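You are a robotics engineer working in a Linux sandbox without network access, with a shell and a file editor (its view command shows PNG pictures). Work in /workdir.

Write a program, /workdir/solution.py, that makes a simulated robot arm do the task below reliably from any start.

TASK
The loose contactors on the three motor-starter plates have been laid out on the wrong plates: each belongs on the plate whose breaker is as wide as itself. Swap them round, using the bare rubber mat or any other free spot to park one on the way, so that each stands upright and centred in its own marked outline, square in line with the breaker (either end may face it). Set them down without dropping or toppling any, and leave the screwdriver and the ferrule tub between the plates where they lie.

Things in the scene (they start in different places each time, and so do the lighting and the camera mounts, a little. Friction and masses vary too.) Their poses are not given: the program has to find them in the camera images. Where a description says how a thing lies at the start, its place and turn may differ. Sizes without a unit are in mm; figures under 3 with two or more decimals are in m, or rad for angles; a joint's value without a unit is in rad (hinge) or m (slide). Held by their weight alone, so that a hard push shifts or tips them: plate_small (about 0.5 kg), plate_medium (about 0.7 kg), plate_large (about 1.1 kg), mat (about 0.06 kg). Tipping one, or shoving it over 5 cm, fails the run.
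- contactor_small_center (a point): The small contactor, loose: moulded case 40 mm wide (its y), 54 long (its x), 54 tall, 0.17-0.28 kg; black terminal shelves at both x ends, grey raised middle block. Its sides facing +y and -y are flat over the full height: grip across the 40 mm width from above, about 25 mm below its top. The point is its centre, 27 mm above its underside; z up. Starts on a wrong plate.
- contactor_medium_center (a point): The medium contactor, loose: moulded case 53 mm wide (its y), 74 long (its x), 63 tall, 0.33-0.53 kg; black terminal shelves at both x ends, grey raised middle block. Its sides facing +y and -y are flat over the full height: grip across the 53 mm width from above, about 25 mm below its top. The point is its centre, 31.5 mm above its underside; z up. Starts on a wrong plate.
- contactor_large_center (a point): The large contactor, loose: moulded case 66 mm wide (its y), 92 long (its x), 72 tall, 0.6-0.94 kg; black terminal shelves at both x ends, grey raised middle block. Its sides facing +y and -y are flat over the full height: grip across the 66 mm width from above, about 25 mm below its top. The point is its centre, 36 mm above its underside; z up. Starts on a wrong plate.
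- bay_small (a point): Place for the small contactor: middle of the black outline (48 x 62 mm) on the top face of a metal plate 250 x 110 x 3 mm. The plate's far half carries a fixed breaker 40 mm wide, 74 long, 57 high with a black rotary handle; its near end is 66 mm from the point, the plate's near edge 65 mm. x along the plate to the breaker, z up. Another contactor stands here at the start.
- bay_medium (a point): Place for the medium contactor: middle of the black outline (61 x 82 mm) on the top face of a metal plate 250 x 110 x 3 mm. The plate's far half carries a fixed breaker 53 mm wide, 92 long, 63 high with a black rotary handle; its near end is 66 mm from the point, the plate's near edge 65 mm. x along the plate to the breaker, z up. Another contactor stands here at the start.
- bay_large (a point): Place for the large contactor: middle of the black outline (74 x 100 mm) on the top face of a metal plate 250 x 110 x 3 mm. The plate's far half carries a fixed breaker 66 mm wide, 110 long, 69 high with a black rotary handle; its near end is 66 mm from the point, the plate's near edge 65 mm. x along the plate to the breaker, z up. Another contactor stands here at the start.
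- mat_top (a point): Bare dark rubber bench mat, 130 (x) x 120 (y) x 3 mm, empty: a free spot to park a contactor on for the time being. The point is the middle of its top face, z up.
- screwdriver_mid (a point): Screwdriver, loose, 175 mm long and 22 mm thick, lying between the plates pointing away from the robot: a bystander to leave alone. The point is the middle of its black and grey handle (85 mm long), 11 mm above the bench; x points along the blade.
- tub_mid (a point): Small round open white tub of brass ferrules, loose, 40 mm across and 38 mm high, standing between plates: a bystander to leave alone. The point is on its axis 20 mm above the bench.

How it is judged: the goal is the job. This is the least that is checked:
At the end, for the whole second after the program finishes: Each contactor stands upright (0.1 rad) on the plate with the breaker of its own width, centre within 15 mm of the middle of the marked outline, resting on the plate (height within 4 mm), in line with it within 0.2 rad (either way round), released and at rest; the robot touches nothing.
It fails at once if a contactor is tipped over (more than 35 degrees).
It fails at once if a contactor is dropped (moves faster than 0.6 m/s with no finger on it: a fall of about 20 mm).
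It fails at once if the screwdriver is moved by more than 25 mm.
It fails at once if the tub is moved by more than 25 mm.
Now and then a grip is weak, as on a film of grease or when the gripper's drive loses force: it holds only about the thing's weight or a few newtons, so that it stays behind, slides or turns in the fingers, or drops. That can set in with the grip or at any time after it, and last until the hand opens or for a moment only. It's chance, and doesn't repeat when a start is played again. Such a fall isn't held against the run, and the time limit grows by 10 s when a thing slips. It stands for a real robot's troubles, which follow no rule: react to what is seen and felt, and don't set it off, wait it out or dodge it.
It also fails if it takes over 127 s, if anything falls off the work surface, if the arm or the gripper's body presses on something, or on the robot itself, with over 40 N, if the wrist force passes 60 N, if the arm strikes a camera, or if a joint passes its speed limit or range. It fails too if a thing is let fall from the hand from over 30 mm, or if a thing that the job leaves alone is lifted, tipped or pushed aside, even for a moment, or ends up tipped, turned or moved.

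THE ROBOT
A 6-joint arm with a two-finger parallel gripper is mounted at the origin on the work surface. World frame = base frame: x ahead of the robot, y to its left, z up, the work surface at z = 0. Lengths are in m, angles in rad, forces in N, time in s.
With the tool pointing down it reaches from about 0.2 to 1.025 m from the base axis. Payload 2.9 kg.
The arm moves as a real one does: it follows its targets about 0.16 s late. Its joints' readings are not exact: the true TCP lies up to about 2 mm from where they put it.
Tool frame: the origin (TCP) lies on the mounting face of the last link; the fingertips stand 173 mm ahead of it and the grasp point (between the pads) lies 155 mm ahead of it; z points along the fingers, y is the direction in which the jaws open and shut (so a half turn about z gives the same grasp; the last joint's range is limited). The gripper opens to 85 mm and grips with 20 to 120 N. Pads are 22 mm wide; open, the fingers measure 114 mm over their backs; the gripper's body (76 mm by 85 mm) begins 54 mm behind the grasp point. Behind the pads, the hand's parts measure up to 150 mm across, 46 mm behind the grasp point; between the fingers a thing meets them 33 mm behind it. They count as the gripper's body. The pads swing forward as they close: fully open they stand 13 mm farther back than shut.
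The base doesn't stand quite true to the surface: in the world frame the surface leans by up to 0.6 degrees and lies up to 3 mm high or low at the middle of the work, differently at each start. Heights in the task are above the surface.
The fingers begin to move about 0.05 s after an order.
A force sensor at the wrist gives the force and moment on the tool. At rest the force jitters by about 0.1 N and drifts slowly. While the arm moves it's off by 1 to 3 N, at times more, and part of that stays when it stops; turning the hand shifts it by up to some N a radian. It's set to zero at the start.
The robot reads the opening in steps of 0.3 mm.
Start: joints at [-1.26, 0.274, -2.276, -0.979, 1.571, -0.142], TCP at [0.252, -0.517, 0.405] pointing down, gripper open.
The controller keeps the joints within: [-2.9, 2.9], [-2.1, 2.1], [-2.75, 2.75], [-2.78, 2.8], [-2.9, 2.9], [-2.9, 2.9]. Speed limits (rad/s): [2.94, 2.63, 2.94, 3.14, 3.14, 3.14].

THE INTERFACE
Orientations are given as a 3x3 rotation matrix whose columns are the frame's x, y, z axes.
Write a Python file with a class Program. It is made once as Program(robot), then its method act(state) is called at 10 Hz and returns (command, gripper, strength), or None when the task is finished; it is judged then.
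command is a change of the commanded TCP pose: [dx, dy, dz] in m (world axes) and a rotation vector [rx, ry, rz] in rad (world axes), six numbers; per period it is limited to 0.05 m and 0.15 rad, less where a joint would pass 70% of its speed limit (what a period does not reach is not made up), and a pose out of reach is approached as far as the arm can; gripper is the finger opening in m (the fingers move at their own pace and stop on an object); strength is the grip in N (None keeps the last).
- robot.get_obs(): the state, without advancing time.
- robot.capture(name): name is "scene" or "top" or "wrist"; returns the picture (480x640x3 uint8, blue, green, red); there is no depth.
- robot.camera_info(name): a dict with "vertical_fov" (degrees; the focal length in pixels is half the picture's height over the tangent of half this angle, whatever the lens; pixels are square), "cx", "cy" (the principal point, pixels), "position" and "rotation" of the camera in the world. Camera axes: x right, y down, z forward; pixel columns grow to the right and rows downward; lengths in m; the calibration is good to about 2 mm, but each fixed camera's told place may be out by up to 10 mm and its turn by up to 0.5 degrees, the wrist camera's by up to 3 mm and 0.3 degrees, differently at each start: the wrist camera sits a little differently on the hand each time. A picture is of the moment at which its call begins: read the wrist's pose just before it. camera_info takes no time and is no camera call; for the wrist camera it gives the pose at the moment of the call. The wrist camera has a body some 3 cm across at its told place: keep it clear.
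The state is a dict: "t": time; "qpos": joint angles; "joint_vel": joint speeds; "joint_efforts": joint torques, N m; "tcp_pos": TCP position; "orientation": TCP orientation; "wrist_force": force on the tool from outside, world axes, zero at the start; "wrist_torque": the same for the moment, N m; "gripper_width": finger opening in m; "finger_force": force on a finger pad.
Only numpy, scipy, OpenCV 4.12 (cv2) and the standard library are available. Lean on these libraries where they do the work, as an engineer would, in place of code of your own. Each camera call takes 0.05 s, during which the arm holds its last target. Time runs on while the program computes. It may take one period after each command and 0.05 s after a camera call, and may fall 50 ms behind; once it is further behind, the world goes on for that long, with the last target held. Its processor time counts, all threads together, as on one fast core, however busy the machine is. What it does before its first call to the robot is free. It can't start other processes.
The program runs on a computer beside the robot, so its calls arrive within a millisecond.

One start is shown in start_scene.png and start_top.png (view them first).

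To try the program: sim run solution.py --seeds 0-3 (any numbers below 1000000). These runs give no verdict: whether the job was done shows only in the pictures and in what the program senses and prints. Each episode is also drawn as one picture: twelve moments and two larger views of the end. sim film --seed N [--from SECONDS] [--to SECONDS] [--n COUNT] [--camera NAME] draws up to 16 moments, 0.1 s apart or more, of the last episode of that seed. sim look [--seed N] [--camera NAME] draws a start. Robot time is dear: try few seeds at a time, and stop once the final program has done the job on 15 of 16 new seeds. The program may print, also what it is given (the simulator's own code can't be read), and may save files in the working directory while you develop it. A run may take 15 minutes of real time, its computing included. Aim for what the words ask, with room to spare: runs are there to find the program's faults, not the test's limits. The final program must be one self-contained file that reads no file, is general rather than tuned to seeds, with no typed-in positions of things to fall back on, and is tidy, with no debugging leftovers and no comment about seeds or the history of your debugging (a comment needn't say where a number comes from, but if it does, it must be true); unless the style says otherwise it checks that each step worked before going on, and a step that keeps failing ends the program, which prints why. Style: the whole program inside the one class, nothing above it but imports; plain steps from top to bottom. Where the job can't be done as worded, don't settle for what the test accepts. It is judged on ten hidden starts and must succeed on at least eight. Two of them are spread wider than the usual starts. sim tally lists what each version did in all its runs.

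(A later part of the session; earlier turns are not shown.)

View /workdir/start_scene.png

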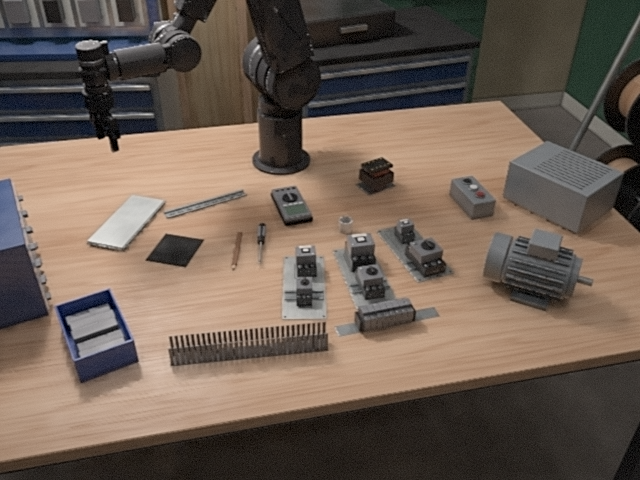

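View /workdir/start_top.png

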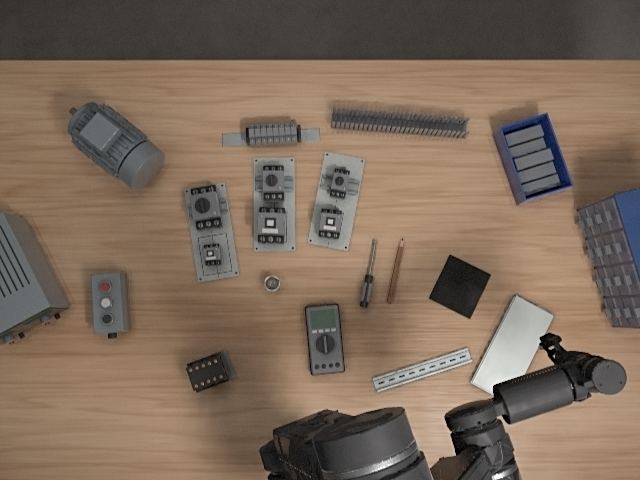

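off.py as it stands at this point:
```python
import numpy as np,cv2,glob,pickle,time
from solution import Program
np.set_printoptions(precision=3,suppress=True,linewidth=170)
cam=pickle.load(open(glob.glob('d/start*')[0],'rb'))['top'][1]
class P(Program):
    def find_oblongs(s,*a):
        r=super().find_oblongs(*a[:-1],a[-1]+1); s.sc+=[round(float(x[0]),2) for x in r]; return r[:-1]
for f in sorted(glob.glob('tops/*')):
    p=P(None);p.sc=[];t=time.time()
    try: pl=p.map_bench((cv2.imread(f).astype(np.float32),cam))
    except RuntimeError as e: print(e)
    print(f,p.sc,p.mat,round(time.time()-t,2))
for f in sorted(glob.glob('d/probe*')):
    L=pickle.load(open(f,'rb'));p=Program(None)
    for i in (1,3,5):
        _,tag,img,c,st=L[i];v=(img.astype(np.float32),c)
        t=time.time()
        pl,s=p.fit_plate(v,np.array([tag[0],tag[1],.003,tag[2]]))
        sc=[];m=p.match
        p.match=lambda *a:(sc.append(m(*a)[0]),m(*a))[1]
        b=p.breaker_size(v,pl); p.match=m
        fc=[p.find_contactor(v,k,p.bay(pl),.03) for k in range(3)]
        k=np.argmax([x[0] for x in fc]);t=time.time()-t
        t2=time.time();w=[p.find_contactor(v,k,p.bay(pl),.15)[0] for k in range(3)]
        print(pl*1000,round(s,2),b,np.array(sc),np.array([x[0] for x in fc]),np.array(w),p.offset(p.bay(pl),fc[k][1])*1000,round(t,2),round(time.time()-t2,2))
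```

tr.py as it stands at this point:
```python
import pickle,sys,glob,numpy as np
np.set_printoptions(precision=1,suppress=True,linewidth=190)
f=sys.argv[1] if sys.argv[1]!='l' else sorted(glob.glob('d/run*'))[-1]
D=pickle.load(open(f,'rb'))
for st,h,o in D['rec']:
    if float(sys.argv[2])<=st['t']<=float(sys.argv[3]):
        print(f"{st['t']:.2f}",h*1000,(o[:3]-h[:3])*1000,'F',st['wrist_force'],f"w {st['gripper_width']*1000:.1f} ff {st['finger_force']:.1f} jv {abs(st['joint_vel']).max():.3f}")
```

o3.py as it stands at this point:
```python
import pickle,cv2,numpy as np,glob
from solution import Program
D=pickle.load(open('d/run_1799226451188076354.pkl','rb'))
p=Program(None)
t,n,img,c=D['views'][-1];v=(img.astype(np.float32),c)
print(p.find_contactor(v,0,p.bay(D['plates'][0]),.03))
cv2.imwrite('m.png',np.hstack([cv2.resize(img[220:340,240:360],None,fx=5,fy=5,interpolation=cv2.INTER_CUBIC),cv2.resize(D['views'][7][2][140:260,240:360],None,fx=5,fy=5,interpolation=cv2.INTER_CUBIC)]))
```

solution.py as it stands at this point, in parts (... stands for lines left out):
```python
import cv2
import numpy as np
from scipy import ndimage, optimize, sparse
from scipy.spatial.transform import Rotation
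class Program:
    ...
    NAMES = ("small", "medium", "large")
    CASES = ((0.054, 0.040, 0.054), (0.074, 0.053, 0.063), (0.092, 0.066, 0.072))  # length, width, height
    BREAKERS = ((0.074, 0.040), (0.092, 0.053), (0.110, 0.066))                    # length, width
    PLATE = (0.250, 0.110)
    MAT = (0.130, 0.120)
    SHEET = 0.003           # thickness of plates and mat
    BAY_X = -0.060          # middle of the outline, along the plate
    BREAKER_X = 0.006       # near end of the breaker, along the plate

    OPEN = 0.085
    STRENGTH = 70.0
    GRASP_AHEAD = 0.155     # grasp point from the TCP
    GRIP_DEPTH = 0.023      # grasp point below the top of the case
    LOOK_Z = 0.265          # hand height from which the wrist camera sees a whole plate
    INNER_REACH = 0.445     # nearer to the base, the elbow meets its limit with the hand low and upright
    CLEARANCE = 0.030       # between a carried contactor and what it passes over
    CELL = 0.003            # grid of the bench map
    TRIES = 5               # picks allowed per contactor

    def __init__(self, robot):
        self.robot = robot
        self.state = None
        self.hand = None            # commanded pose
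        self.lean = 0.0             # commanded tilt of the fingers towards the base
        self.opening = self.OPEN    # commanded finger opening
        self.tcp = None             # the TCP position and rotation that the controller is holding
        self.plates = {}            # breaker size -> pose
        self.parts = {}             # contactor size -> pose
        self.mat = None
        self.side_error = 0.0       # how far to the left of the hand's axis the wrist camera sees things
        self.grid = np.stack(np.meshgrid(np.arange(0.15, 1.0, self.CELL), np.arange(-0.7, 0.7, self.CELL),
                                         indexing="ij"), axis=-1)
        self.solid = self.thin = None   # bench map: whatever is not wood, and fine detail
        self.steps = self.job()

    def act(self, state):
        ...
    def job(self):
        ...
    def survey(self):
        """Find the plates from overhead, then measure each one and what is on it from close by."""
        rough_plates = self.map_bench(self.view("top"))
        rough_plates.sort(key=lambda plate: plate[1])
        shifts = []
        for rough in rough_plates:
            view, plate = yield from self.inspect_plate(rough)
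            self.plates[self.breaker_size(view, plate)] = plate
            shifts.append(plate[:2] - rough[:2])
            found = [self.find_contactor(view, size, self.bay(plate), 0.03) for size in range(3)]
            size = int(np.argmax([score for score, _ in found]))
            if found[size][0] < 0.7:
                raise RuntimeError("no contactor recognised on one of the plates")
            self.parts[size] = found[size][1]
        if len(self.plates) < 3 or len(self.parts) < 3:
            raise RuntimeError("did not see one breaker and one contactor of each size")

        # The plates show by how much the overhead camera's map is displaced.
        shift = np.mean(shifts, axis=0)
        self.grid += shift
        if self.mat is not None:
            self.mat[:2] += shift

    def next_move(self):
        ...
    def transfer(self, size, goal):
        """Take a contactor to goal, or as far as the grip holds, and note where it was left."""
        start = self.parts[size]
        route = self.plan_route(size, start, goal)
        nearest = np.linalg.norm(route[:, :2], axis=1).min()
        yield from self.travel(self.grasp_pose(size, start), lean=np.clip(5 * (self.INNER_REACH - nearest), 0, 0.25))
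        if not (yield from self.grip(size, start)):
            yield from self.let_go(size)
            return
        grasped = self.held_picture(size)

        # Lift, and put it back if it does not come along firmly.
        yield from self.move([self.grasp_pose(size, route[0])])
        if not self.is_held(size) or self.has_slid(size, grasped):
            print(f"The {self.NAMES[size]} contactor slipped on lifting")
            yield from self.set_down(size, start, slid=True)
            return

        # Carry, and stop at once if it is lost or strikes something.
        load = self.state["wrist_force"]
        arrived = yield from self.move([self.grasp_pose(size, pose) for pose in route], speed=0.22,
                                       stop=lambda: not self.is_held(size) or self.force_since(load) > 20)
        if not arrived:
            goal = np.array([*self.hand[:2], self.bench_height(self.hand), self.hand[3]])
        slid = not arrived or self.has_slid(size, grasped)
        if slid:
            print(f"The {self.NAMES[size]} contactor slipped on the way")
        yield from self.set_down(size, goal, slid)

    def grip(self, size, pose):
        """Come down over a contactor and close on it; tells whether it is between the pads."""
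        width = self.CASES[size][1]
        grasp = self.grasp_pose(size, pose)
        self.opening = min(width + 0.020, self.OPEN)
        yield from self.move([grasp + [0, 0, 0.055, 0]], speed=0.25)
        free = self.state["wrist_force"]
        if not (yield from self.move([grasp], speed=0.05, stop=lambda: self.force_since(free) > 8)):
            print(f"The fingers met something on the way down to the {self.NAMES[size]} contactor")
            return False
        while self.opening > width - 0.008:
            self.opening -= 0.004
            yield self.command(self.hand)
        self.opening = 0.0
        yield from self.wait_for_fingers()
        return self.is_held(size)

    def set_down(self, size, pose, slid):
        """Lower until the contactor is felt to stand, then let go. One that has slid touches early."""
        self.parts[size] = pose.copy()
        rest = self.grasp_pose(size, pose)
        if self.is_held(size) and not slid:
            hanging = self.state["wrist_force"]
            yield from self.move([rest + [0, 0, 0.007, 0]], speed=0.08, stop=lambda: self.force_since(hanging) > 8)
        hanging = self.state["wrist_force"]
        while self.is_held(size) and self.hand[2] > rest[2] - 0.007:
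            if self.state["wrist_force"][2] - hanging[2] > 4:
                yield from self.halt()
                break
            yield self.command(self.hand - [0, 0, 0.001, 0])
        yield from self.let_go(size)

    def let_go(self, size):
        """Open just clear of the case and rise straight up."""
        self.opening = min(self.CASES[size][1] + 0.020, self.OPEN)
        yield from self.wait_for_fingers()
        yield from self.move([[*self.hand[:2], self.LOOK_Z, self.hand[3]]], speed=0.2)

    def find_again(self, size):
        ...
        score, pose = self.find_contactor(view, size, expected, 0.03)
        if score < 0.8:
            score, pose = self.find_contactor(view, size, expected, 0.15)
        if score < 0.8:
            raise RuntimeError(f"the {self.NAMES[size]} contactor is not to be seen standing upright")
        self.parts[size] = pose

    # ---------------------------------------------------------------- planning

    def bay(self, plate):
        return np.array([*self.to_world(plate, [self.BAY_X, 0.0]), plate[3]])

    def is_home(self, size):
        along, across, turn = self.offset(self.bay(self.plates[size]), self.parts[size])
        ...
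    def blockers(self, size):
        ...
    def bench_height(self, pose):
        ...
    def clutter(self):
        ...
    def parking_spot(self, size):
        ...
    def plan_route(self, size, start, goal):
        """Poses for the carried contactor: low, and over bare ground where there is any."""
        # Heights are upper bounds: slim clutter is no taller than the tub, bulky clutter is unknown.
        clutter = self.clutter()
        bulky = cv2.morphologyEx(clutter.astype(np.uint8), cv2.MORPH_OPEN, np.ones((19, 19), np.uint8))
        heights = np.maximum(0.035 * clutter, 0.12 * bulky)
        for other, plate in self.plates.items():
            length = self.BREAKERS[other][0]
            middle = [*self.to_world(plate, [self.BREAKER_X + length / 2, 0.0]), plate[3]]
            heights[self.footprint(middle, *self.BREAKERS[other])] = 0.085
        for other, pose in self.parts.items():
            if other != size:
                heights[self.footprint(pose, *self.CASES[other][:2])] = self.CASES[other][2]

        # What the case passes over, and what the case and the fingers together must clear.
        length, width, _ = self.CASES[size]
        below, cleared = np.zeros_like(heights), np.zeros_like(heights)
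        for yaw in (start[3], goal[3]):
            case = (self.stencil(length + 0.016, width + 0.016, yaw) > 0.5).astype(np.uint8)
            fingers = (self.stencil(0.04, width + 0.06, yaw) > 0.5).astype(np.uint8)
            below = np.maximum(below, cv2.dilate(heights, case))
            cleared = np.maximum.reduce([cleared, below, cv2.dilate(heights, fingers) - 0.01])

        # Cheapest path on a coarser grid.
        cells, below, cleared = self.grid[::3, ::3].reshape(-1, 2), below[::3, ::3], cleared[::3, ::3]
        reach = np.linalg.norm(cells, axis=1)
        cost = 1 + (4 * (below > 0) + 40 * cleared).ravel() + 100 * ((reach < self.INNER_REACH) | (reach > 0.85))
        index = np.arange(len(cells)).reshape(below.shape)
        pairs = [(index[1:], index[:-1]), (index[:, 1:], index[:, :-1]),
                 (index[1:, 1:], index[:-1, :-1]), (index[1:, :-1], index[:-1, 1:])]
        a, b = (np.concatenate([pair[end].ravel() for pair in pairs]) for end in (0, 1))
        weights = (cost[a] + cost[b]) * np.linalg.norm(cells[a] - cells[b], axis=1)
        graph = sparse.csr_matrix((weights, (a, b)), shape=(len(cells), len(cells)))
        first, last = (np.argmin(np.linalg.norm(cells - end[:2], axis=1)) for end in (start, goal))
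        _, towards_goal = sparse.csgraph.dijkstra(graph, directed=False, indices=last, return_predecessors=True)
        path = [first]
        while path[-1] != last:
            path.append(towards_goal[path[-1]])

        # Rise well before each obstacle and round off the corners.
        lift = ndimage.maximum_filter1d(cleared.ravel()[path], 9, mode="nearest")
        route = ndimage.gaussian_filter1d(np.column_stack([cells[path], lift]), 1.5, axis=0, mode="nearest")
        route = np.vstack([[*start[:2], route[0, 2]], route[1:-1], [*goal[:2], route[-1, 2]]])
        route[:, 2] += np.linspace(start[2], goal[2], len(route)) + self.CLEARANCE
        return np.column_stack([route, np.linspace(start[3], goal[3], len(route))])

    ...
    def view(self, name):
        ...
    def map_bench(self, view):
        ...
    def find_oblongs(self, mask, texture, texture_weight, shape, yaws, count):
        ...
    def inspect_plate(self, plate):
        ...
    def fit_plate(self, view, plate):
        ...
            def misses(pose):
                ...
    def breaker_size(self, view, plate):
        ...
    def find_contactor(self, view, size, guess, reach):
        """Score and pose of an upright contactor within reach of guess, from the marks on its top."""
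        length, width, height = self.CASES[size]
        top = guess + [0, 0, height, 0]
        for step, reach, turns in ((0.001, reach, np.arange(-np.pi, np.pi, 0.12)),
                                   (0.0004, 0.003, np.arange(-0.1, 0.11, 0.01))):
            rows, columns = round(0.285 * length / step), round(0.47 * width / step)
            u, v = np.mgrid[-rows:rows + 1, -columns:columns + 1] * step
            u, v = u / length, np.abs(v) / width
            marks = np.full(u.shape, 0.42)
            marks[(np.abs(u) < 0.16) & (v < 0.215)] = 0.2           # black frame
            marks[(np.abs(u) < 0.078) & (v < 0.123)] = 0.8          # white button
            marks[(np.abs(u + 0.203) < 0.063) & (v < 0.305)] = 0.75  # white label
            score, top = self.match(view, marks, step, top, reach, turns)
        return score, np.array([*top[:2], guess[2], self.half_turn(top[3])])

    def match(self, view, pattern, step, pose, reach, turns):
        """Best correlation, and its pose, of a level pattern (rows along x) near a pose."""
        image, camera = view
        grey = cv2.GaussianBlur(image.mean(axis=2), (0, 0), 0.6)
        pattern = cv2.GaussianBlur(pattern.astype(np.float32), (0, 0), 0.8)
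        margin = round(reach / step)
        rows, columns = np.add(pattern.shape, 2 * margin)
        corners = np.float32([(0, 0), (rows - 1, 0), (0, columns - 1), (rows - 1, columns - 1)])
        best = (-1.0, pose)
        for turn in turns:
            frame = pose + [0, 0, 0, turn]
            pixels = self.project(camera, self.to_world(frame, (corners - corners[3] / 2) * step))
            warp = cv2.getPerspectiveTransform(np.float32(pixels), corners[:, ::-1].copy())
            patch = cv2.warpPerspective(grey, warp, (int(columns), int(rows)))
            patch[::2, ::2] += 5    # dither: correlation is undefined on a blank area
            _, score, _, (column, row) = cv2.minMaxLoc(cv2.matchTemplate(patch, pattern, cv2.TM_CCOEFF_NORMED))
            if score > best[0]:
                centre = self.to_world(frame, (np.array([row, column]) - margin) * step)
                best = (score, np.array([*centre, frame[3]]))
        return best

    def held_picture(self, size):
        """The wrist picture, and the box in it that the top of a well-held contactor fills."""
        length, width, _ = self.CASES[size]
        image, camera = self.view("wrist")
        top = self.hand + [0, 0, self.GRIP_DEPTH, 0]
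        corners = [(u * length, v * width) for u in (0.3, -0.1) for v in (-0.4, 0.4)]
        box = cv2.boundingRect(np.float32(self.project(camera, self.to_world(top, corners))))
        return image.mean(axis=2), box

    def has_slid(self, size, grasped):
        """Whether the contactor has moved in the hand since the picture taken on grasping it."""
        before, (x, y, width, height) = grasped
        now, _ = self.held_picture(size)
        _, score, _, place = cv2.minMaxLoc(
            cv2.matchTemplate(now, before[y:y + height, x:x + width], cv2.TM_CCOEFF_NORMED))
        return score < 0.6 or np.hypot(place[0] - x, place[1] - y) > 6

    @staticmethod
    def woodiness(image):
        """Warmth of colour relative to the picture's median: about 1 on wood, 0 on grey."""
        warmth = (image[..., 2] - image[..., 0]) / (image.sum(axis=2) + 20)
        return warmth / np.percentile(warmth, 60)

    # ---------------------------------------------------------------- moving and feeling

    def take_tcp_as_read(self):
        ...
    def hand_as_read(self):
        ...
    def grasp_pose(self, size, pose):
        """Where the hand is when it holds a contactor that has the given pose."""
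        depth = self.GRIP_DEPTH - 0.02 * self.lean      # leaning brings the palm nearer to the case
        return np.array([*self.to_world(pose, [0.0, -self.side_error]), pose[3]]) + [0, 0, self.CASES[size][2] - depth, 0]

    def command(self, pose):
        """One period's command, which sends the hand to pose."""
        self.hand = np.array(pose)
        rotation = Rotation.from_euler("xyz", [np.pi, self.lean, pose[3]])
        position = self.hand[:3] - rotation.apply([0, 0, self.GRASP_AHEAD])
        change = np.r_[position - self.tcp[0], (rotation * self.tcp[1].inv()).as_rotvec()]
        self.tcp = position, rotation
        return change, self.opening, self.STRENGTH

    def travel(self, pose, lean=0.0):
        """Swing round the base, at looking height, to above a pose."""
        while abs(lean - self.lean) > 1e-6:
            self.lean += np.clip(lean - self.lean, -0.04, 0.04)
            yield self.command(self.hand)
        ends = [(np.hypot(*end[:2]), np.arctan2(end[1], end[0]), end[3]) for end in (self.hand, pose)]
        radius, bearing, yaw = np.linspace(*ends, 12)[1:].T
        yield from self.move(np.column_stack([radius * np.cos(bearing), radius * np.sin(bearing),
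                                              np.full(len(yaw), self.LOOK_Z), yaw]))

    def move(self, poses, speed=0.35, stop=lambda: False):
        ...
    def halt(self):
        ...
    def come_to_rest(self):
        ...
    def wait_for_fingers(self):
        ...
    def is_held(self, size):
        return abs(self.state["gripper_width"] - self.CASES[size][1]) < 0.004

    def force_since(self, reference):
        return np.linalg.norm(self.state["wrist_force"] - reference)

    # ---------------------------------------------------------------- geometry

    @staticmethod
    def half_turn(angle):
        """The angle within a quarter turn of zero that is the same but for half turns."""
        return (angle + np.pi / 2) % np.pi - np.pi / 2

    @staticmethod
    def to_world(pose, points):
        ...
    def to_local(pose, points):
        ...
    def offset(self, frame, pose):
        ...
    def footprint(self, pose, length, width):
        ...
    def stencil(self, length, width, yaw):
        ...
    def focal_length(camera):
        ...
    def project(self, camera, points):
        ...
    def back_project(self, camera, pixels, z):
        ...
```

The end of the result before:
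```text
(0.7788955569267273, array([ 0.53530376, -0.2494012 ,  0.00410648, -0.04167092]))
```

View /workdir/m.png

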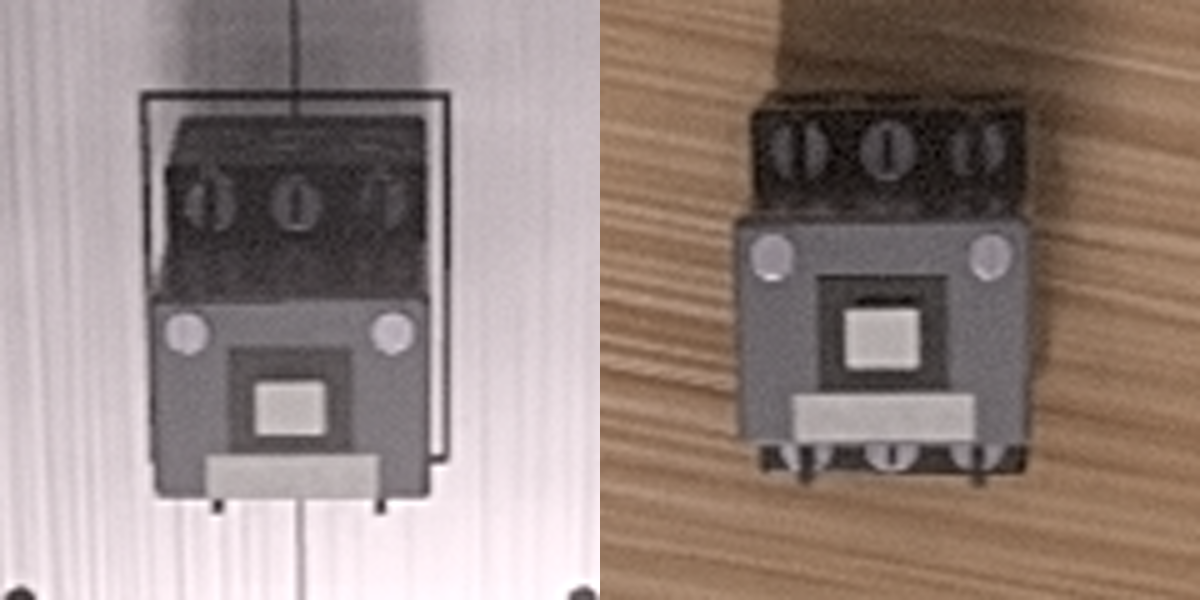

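```bash
cd /workdir; python3 - <<'E'
s=open('solution.py').read()
def rep(a,b):
    global s
    assert s.count(a)==1,(s.count(a),a)
    s=s.replace(a,b)
def between(a,b,new):
    global s
    i=s.index(a);j=s.index(b);s=s[:i]+new+s[j:]
rep("""    STRENGTH = 70.0
""","""    FIRM = 70.0             # grip for carrying
    SOFT = 25.0             # grip for touching down: the pads slide before the wrist is overloaded
""")
rep("CLEARANCE = 0.030       # between a carried contactor and what it passes over","CLEARANCE = 0.046       # under a carried contactor: one that slides out is clear of the fingers when it lands")
rep("""        self.tcp = None  ""","""        self.strength = self.FIRM   # commanded grip
        self.tcp = None  """)
rep("self.opening, self.STRENGTH","self.opening, self.strength")
rep("""        self.side_error = 0.0       # how far to the left of the hand's axis the wrist camera sees things
""","")
rep("np.array([*self.to_world(pose, [0.0, -self.side_error]), pose[3]]) + [0, 0","pose + [0, 0")
between("            found = [self.find_contactor(view, size, self.bay","        if len(self.plates) < 3","""            size, pose = yield from self.locate(view, range(3), self.bay(plate), 0.03)
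            self.parts[size] = pose
""")
between("        grasped = self.held_picture","    def grip(",'''        grasped = self.shelf_picture(size)

        # Lift; put it back if it does not come along firmly.
        yield from self.move([self.grasp_pose(size, route[0])], speed=0.15)
        slide = self.slide_since(size, grasped)
        if slide > 0.003 or self.state["finger_force"] < self.FIRM / 2:
            print(f"The {self.NAMES[size]} contactor slipped on lifting")
            yield from self.set_down(size, start, slide)
            return

        # Carry; stop at once if it is lost or strikes something.
        load = self.state["wrist_force"]
        arrived = yield from self.move([self.grasp_pose(size, pose) for pose in route], speed=0.2,
                                       stop=lambda: not self.is_held(size) or self.force_since(load) > 15)
        if not self.is_held(size):
            print(f"The {self.NAMES[size]} contactor fell out of the hand")
            self.parts[size] = np.array([*self.hand[:2], self.bench_height(self.hand), self.hand[3]])
            yield from self.let_go(size)
            return
        if not arrived:
            print(f"The {self.NAMES[size]} contactor struck something; going over the top")
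            yield from self.rise()
            yield from self.travel(goal, self.lean)
            yield from self.move([self.grasp_pose(size, route[-1])], speed=0.15)
        yield from self.set_down(size, goal, self.slide_since(size, grasped))

''')
rep("""        self.opening = min(width + 0.020, self.OPEN)
        yield from self.move([grasp +""","""        self.opening, self.strength = min(width + 0.020, self.OPEN), self.FIRM
        yield from self.move([grasp +""")
between("    def set_down(","    # ---------------------------------------------------------------- planning",'''    def set_down(self, size, pose, slide):
        """Lower until the contactor, which may have slid down in the hand, is felt to stand; let go."""
        self.parts[size] = pose.copy()
        rest = self.grasp_pose(size, pose)
        hanging = self.state["wrist_force"]

        def touches():
            return self.state["wrist_force"][2] - hanging[2] > 4 or not self.is_held(size)

        hover = rest + [0, 0, 0.006 + slide, 0]
        if self.is_held(size) and hover[2] < self.hand[2]:
            yield from self.move([hover], speed=0.07, stop=touches)
        self.strength = self.SOFT
        while not touches() and self.hand[2] > rest[2] - 0.009:
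            yield self.command(self.hand - [0, 0, 0.0006, 0])
        self.hand[2] = self.hand_as_read()[2] + 0.001
        yield from self.let_go(size)

    def let_go(self, size):
        """Open just clear of the case and rise."""
        self.opening = min(self.CASES[size][1] + 0.020, self.OPEN)
        yield from self.wait_for_fingers()
        yield from self.rise()
        self.opening = self.OPEN

    def find_again(self, size):
        """See where a contactor really stands after the hand has left it."""
        expected = self.parts[size]
        if np.linalg.norm(self.offset(self.bay(self.plates[size]), expected)[:2]) < 0.03:
            view, self.plates[size] = yield from self.inspect_plate(self.plates[size])
        else:
            yield from self.travel(expected)
            view = self.view("wrist")
        _, self.parts[size] = yield from self.locate(view, [size], expected, 0.15)

    def locate(self, view, sizes, guess, reach):
        """Size and pose of the contactor near guess. Looks from other sides while the match is poor."""
        found = []
        for viewpoint in (None, (-0.03, 0.0), (0.03, 0.08), (0.03, -0.08), (0.12, 0.0)):
            if viewpoint is not None:
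                yield from self.travel([*self.to_world(guess, viewpoint), guess[3]])
                view = self.view("wrist")
            found += [(*self.find_contactor(view, size, guess, reach), size) for size in sizes]
            score, pose, size = max(found, key=lambda match: match[0])
            if score > 0.8:
                break
        if score < 0.68:
            raise RuntimeError(f"no upright contactor is to be seen near x = {guess[0]:.2f}, y = {guess[1]:.2f}")
        return size, pose

''')
rep("round(0.285 * length / step), round(0.47 * width / step)","round(0.27 * length / step), round(0.45 * width / step)")
rep("""  # white label
""","""  # white label
            marks[np.hypot((u - 0.21) * length, (v - 0.36) * width) < 0.003] = 0.6  # rivets
""")
between("    def held_picture","    @staticmethod\n    def woodiness",'''    def shelf_picture(self, size):
        """The wrist picture, and the box in it that a well-held contactor's front terminal shelf fills."""
        length, width, height = self.CASES[size]
        image, camera = self.view("wrist")
        shelf = self.hand + [0, 0, self.GRIP_DEPTH - 0.4 * height, 0]
        corners = [(u * length, v * width) for u in (0.3, 0.48) for v in (-0.42, 0.42)]
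        box = cv2.boundingRect(np.float32(self.project(camera, self.to_world(shelf, corners))))
        return cv2.GaussianBlur(image.mean(axis=2), (0, 0), 1.0), box

    def slide_since(self, size, grasped):
        """How far, at most, the contactor has slid in the hand since the picture taken on grasping it."""
        before, (x, y, width, height) = grasped
        now, _ = self.shelf_picture(size)
        _, score, _, place = cv2.minMaxLoc(
            cv2.matchTemplate(now, before[y:y + height, x:x + width], cv2.TM_CCOEFF_NORMED))
        if score < 0.6 or not self.is_held(size):
            return self.CLEARANCE
        return 0.001 * np.hypot(place[0] - x, place[1] - y)     # a pixel is a slide of 1 mm or less

''')
rep('''    def travel(self''','''    def rise(self):
        yield from self.move([[*self.hand[:2], self.LOOK_Z, self.hand[3]]], speed=0.25)

    def travel(self''')
rep("""np.linalg.norm(cells[a] - cells[b], axis=1)
""","""np.linalg.norm(cells[a] - cells[b], axis=1)
        weights += 6 * np.abs(cleared.ravel()[a] - cleared.ravel()[b])
""")
open('solution.py','w').write(s)
m=open('mk.py').read()
m=m.replace("    def let_go","""    def slide_since(s,size,g):
        r=super().slide_since(size,g)
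        if r>.0015: s.say('  slide',round(r*1000,1))
        return r
    def find_contactor(s,*a):
        r=super().find_contactor(*a)
        if .65<r[0]<.88: s.say('  score',a[1],round(r[0],2))
        return r
    def let_go""")
open('mk.py','w').write(m)
E
cat > o3.py <<'E'
import pickle,cv2,numpy as np,glob
from solution import Program
np.set_printoptions(precision=3,suppress=True)
out=[]
for f in ('d/run_1799226451188076354.pkl','d/run_1799226490858744299.pkl'):
  D=pickle.load(open(f,'rb'))
  p=Program(None);V=[(v[2].astype(np.float32),v[3]) for v in D['views']]
  print(p.find_contactor(V[-1],0,p.bay(D['plates'][0]),.15))
  for i,k in zip((4,8,12,16),(0,2,1,0)):
    p.hand=[r for r in D['rec'] if r[0]['t']==D['views'][i][0]][0][2]
    p.view=lambda n:V[i]
    g,(x,y,w,h)=p.shelf_picture(k)
    for j in (1,2):
        n=cv2.GaussianBlur(V[i+j][0].mean(2),(0,0),1)
        _,sc,_,pl=cv2.minMaxLoc(cv2.matchTemplate(n,g[y:y+h,x:x+w],cv2.TM_CCOEFF_NORMED));print(k,round(sc,2),pl[0]-x,pl[1]-y)
    im=D['views'][i][2].copy();cv2.rectangle(im,(x,y),(x+w,y+h),(0,255,0));out.append(im[120:,80:480])
cv2.imwrite('m.png',np.vstack([np.hstack(out[:4]),np.hstack(out[4:])]))
E
python3 o3.py; python3 off.py | tail -12 | cut -c38-150
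```

View /workdir/m.png

```text
(0.9277419447898865, array([ 0.535, -0.249,  0.004, -0.062]))
0 1.0 0 0
0 0.98 0 0
2 1.0 0 0
2 0.99 0 0
1 0.99 0 0
1 0.95 1 -4
0 1.0 0 0
0 0.95 0 0
(0.9610431790351868, array([ 0.432, -0.049,  0.002, -0.183]))
0 1.0 0 0
0 0.97 0 0
2 1.0 0 0
2 0.91 0 0
1 1.0 0 0
1 0.95 0 0
0 0.99 0 0
0 0.92 0 0
 1.0 1 [0.444 0.665 0.172] [0.445 0.642 0.984] [0.619 0.642 0.984] [ -0.892   5.02  -71.593] 0.19 0.51
 1.0 2 [0.288 0.448 0.63 ] [0.976 0.413 0.374] [0.976 0.609 0.593] [ -5.279  -3.532 108.407] 0.17 0.5
 1.0 0 [0.615 0.274 0.175] [0.513 0.968 0.477] [0.63  0.968 0.586] [  2.549   4.673 108.407] 0.17 0.5
 0.99 1 [0.498 0.705 0.201] [0.447 0.634 0.974] [0.639 0.634 0.974] [  -7.007    4.643 -121.593] 0.17 0.49
 0 [0.638 0.322 0.153] [0.51  0.963 0.472] [0.616 0.963 0.924] [  -2.519   -0.663 -111.593] 0.17 0.48
 2 [0.373 0.5   0.74 ] [0.962 0.4   0.356] [0.962 0.574 0.538] [ 2.846 -2.328 88.407] 0.17 0.44
 1.0 0 [0.609 0.283 0.133] [0.504 0.955 0.439] [0.56  0.955 0.61 ] [  3.933   0.79  118.407] 0.18 0.46
 1.0 2 [0.225 0.406 0.608] [0.963 0.409 0.351] [0.963 0.588 0.625] [ 1.591  0.169 68.407] 0.17 0.46
6 1 [0.399 0.584 0.095] [0.557 0.632 0.973] [0.605 0.632 0.973] [ -7.883   1.527 -91.593] 0.17 0.44
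 1.0 2 [0.3   0.467 0.651] [0.969 0.422 0.331] [0.969 0.557 0.501] [ -3.274   5.48  -41.593] 0.17 0.47
 0.94 1 [0.465 0.678 0.127] [0.565 0.629 0.984] [0.646 0.629 0.984] [  -8.045    4.593 -111.593] 0.18 0.41
 0 [0.619 0.301 0.181] [0.491 0.973 0.478] [0.629 0.973 0.824] [-0.196  1.99  58.407] 0.16 0.4
```

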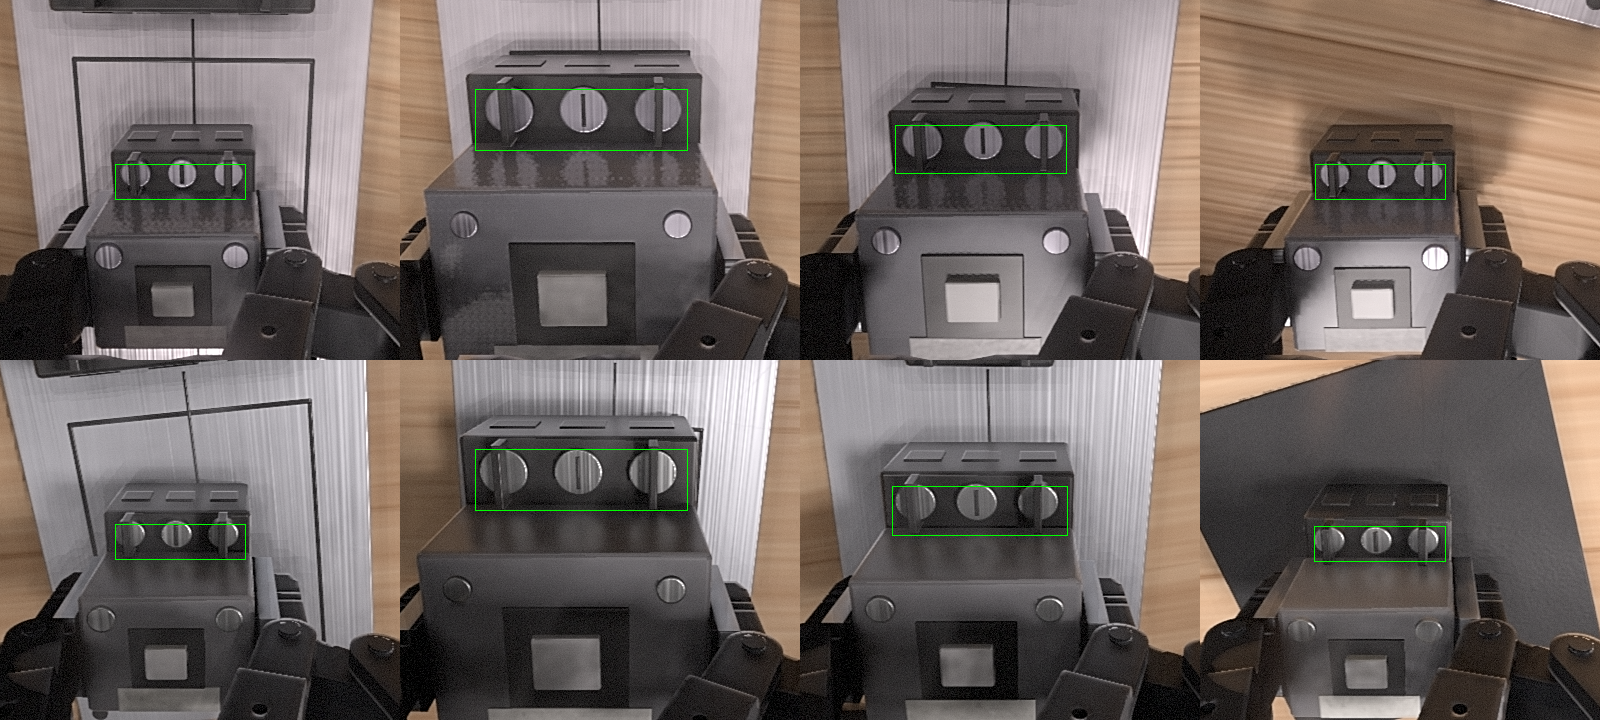

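```bash
cd /workdir; sed -i 's/for u in (0.3, 0.48)/for u in (0.34, 0.53)/; s/if score < 0.68:/if score < 0.72:/' solution.py; python3 mk.py; sim run dbg.py --seeds 200-203
```

```text
seed 200: ran (74.93 s, 1.93 s of it while the program computed)
  peaks (forces smoothed over 0.04 s; joint_speed as a share of its limit): {'wrist_N': 26.6, 'joint_speed': 0.28}
  printed:
    [2.5]   score 2 0.85
    [4.2]   score 0 0.84
    [5.6] move 0 [571.    7.8   4.4 -99.5] -> [585.2 389.2   3.9 -99.5] top 50
    [18.3]   release dz 1.2 F [-11.4  -6.6  16.1] w 39.4
    [21.1]   seen-expected [ 0.6  1.  -1.6] bay [ 12.2 245.4  25.5]
    [21.1] move 2 [ 516.4 -291.     4.2 -172.8] -> [573.6   4.2   4.4 -47.9] top 50
    [36.4]   release dz 1.2 F [-3.1  0.3  2.2] w 65.2
    [39.2]   score 2 0.82
    [39.2]   seen-expected [ 0.6  1.  -1.6] bay [ 0.6  1.  -1.4]
    [39.2] move 1 [ 544.9  153.4    3.7 -188.2] -> [ 517.  -285.4    4.2 -101.2] top 75
    [54.5]   release dz 1.0 F [-2.9  1.7  7.7] w 52.2
    [57.3]   score 1 0.84
    [57.3]   seen-expected [ 0.6  0.6 -1.6] bay [ 0.6  0.6 -1.6]
    [57.3] move 0 [ 585.9  390.1    3.9 -101. ] -> [ 542.9  148.2    3.7 -126.6] top 50
    [70.5]   release dz 0.9 F [-2.7 -0.2  8.2] w 39.4
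    [73.4]   score 0 0.87
    [73.4]   seen-expected [0.  1.  8.4] bay [0.  1.  8.3]
    All three contactors stand in their outlines after 73.4 s
    d/run_1799226694781814205.pkl
seed 201: ran (74.18 s, 1.97 s of it while the program computed)
  peaks (forces smoothed over 0.04 s; joint_speed as a share of its limit): {'wrist_N': 20.16, 'joint_speed': 0.37}
  printed:
    [6.6] move 0 [382.8 303.3   0.6 -89.6] -> [664.8 171.2  -0.7 -89.6] top 47
    [18.6]   release dz 3.1 F [-7.1 -1.4 11.8] w 39.4
    [21.4]   seen-expected [  0.2  -0.6 -11.6] bay [ 121.2  342.3 -132.7]
    [21.4] move 2 [ 370.  -361.9   -3.8 -103.1] -> [388.4 303.9   0.6  12. ] top 80
    [36.9]   release dz 0.8 F [-1.2 -0.  -2.5] w 65.2
    [39.9]   seen-expected [ 0.4 -0.4 -1.6] bay [ 0.3 -0.4 -1.4]
    [39.9] move 1 [ 548.1 -175.4   -1.8   49.9] -> [ 367.5 -365.6   -3.8   18.5] top 44
    [52.6]   release dz 1.0 F [-1.4  1.1  6.3] w 52.2
    [55.6]   score 1 0.87
    [55.6]   seen-expected [-0.  -0.4 -1.6] bay [-0.1 -0.5 -1.6]
    [55.6] move 0 [ 664.9  170.6   -0.7 -101.2] -> [ 554.5 -175.3   -1.8   31.5] top 45
    [69.5]   release dz -0.6 F [-2.3  0.7  9.5] w 39.4
    [72.6]   seen-expected [ 0.  -0.4  8.4] bay [-0.  -0.4  8.2]
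    All three contactors stand in their outlines after 72.6 s
    d/run_1799226692506526060.pkl
seed 202: ran (74.19 s, 1.99 s of it while the program computed)
  peaks (forces smoothed over 0.04 s; joint_speed as a share of its limit): {'wrist_N': 31.23, 'joint_speed': 0.46}
  printed:
    [2.6]   score 1 0.67
    [5.9] move 0 [429.6 100.9   0.2 181.7] -> [421.2 280.6   0.2 181.7] top 46
    [17.4]   release dz 1.7 F [-14.8  -7.8  19.3] w 39.4
    [20.3]   seen-expected [0.6 1.  8.4] bay [-101.6  395.7  116.7]
    [20.3] move 2 [ 524.2 -364.     0.2   88.8] -> [427.1  98.6   0.2 133.3] top 131
    [35.6]   release dz 2.0 F [-3.1  0.2  1.4] w 65.2
    [38.7]   seen-expected [ 0.4  0.6 -1.6] bay [ 0.6  0.6 -1.7]
    [38.7] move 1 [ 552.4 -105.5   -0.1   81.8] -> [ 528.7 -364.2    0.2  110.4] top 81
    [51.2]   release dz 0.3 F [-2.3  0.7  5.7] w 52.2
    [54.1]   seen-expected [ 0.2  0.4 -1.6] bay [ 0.1  0.4 -1.5]
    [54.1] move 0 [421.7 281.7   0.2 190.1] -> [ 552.  -105.5   -0.1   73.4] top 81
    [69.7]   release dz 0.3 F [-3.2  0.1  7.3] w 39.4
    [72.7]   seen-expected [-0.4  0.4 -1.6] bay [-0.3  0.3 -1.3]
    All three contactors stand in their outlines after 72.7 s
    d/run_1799226693389176228.pkl
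seed 203: ran (84.13 s, 2.17 s of it while the program computed)
  peaks (forces smoothed over 0.04 s; joint_speed as a share of its limit): {'wrist_N': 23.09, 'joint_speed': 0.45}
  printed:
    [4.2]   score 1 0.66
    [6.2] move 0 [ 543.9 -243.8    3.6  -88.2] -> [521.8  54.1   1.7 -88.2] top 50
    [14.3]   slide 46.0
    The small contactor slipped on lifting
    [14.3]   release dz 46.2 F [ 0.5 -0.2 -0.5] w 0.0
    [17.2]   seen-expected [ 1.  -1.4 -1.6] bay [ 165.2 -468.8   20.4]
    [17.2] move 0 [ 544.7 -245.3    3.6  -89.8] -> [521.8  54.1   1.7 -89.8] top 50
    [32.4]   release dz 1.1 F [-7.5  0.8 13.9] w 39.4
    [35.3]   seen-expected [ 0.6 -0.6 -1.6] bay [ 110.1 -174.4   18.8]
    [35.3] move 2 [ 444.8  -87.4    2.  -155.5] -> [ 543.8 -246.4    3.6  -26.6] top 73
    [47.4]   release dz 1.1 F [-0.6  0.5  0.2] w 65.2
    [50.4]   seen-expected [ 0.4 -0.4 -1.6] bay [ 0.5 -0.4 -1.7]
    [50.4] move 1 [ 432.5  242.2    0.7 -131.8] -> [ 449.6  -94.8    2.  -153.9] top 102
    [64.5]   release dz 1.5 F [-0.4  0.9  3.4] w 52.5
    [67.5]   seen-expected [-0.4 -0.6 -1.6] bay [-0.6 -0.6 -2. ]
    [67.5] move 0 [522.3  53.4   1.7 -91.4] -> [ 432.1  238.8    0.7 -110.2] top 82
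    [79.5]   release dz 0.7 F [-3.1 -1.5 14.6] w 39.4
    [82.6]   seen-expected [ 0.   0.  -1.6] bay [-0.1  0.  -1.8]
    All three contactors stand in their outlines after 82.6 s
    d/run_1799226707223407903.pkl
seed 200 drawn, picture: /workdir/pics/film_12_200.png
seed 201 drawn, picture: /workdir/pics/film_12_201.png
seed 202 drawn, picture: /workdir/pics/film_12_202.png
seed 203 drawn, picture: /workdir/pics/film_12_203.png
4 run
```

View /workdir/pics/film_12_202.png

```bash
cd /workdir; python3 tr.py d/run_1799226707223407903.pkl 12 14.6; cat > rt.py <<'E'
import pickle,cv2,numpy as np,glob,sys
from solution import Program
out=[]
for f in sorted(glob.glob('d/run*'))[-int(sys.argv[1]):]:
    D=pickle.load(open(f,'rb'));p=Program(None)
    t,n,img,c=D['views'][0];img=cv2.resize(img,None,fx=2,fy=2)
    sh=D['grid'][0,0]-p.grid[0,0]
    px=(2*p.project(c,np.dstack([p.grid,0*p.grid[...,0]]))[D['clutter']]).astype(int)
    px=px[(px>=0).all(1)&(px[:,0]<1280)&(px[:,1]<960)]
    img[px[:,1],px[:,0]]=(255,0,255)
    for r in D['routes']:
        for q in r:
            u=2*p.project(c,np.r_[q[:2]-sh,0]);h=min((q[2]-.046)/.085,1)
            cv2.circle(img,tuple(u.astype(int)),3,(0,int(255*(1-h)),int(255*h)),-1)
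    out.append(img[220:780,220:1160])
cv2.imwrite('m.png',np.vstack([np.hstack(out[i:i+2]) for i in range(0,len(out),2)]))
E
python3 rt.py 4
```

View /workdir/m.png

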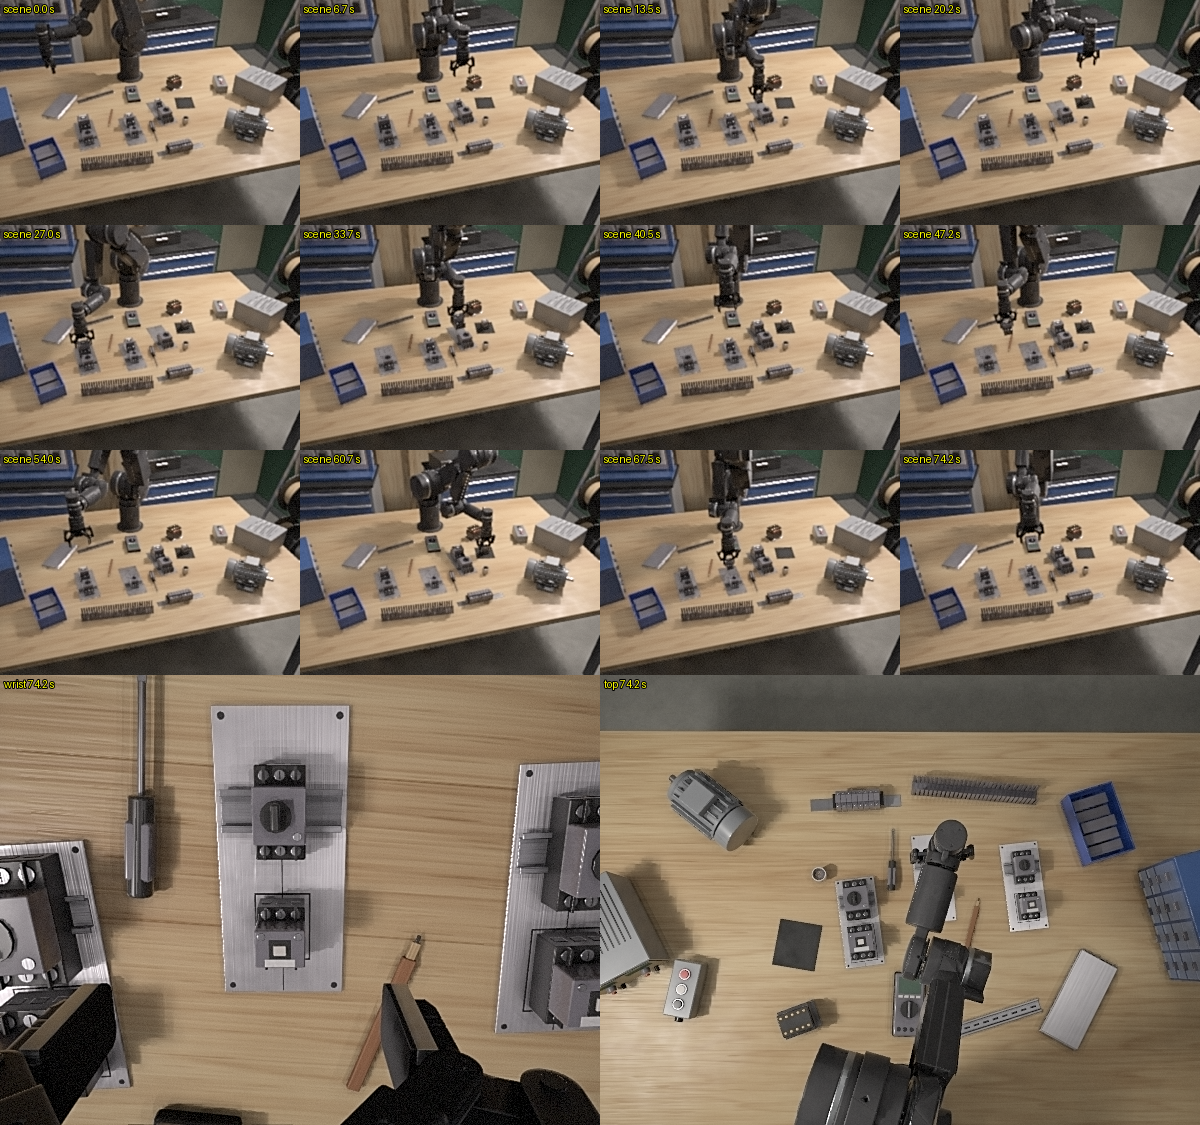

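```text
12.04 [ 543.9 -243.8   34.6  -88.2] [ 0.1 -0.2  0.6] F [ 0.7 -0.3 -0.2] w 60.0 ff 0.0 jv 0.008
12.14 [ 543.9 -243.8   34.6  -88.2] [ 0.2 -0.3  0.7] F [ 0.9 -0.3 -0. ] w 60.0 ff 0.0 jv 0.003
12.24 [ 543.9 -243.8   34.6  -88.2] [ 0.3 -0.3  0.7] F [ 0.9 -0.4 -0.2] w 56.3 ff 0.0 jv 0.001
12.34 [ 543.9 -243.8   34.6  -88.2] [ 0.3 -0.3  0.8] F [ 0.8 -0.4 -0.1] w 52.2 ff 0.0 jv 0.001
12.44 [ 543.9 -243.8   34.6  -88.2] [ 0.3 -0.3  0.8] F [ 0.8 -0.4 -0.1] w 48.1 ff 0.0 jv 0.001
12.54 [ 543.9 -243.8   34.6  -88.2] [ 0.3 -0.3  0.8] F [ 0.8 -0.4 -0.2] w 44.4 ff 0.0 jv 0.001
12.64 [ 543.9 -243.8   34.6  -88.2] [ 0.3 -0.3  0.8] F [ 1.3 -1.   1. ] w 40.3 ff 0.3 jv 0.008
12.74 [ 543.9 -243.8   34.6  -88.2] [ 0.5 -0.4  1. ] F [ 0.9 -0.5 -0.3] w 39.4 ff 70.2 jv 0.003
12.84 [ 543.9 -243.8   34.6  -88.2] [ 0.5 -0.4  1. ] F [ 0.9 -0.4  0.2] w 39.4 ff 70.2 jv 0.001
12.94 [ 543.9 -243.8   34.6  -88.2] [ 0.5 -0.4  1. ] F [ 0.7 -0.8  1.1] w 39.4 ff 70.3 jv 0.001
13.04 [ 543.9 -243.8   34.6  -88.2] [ 0.5 -0.4  1. ] F [ 0.7 -0.   0.7] w 39.7 ff 14.3 jv 0.005
13.14 [ 543.9 -243.8   34.6  -88.2] [ 0.3 -0.3  0.5] F [ 0.8 -1.4  1.4] w 39.7 ff 13.8 jv 0.008
13.24 [ 543.9 -243.8   37.5  -88.2] [ 0.2 -0.2 -2.7] F [ 0.8 -1.3  1.2] w 39.7 ff 13.8 jv 0.001
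13.39 [ 543.9 -243.8   43.2  -88.2] [ 0.2 -0.2 -8.4] F [ 0.7 -1.3  1.2] w 39.7 ff 13.8 jv 0.001
13.49 [ 543.9 -243.8   51.8  -88.2] [  0.2  -0.2 -17.1] F [ 1.2 -1.5  1.3] w 39.7 ff 13.8 jv 0.026
13.59 [ 543.9 -243.8   63.3  -88.2] [ -0.3   0.1 -27.4] F [ 0.8 -0.4 -2.5] w 39.7 ff 13.6 jv 0.172
13.69 [ 543.9 -243.8   72.   -88.2] [  1.4  -1.  -27.2] F [ 2.5 -0.6 -1. ] w 39.7 ff 11.5 jv 0.295
13.79 [ 543.9 -243.8   77.7  -88.2] [  1.9  -1.3 -20.5] F [ 0.7  0.  -1. ] w 39.7 ff 7.3 jv 0.345
13.89 [ 543.9 -243.8   80.6  -88.2] [  1.8  -1.  -11.7] F [ 0.8 -0.8 -0.7] w 39.4 ff 13.4 jv 0.277
13.99 [ 543.9 -243.8   80.6  -88.2] [ 1.6 -0.9 -3.7] F [ 0.6 -1.3 -1.1] w 38.6 ff 13.5 jv 0.167
14.09 [ 543.9 -243.8   80.6  -88.2] [ 1.5 -0.8  0.2] F [ 0.5 -0.8  0.2] w 22.6 ff 0.0 jv 0.076
14.19 [ 543.9 -243.8   80.6  -88.2] [ 1.  -0.5  0.8] F [ 0.6 -0.5 -0.2] w 6.7 ff 0.0 jv 0.028
14.29 [ 543.9 -243.8   81.8  -88.2] [ 0.5 -0.2 -1. ] F [ 0.5 -0.2 -0.5] w 0.0 ff 0.0 jv 0.009
14.44 [ 543.9 -243.8   81.8  -88.2] [ 0.2  0.  -1.3] F [ 0.5 -0.6 -0.2] w 5.8 ff 0.0 jv 0.012
14.54 [ 543.9 -243.8   81.8  -88.2] [-0.1  0.2 -1.2] F [ 0.5 -0.5 -0.3] w 20.9 ff 0.0 jv 0.020
```

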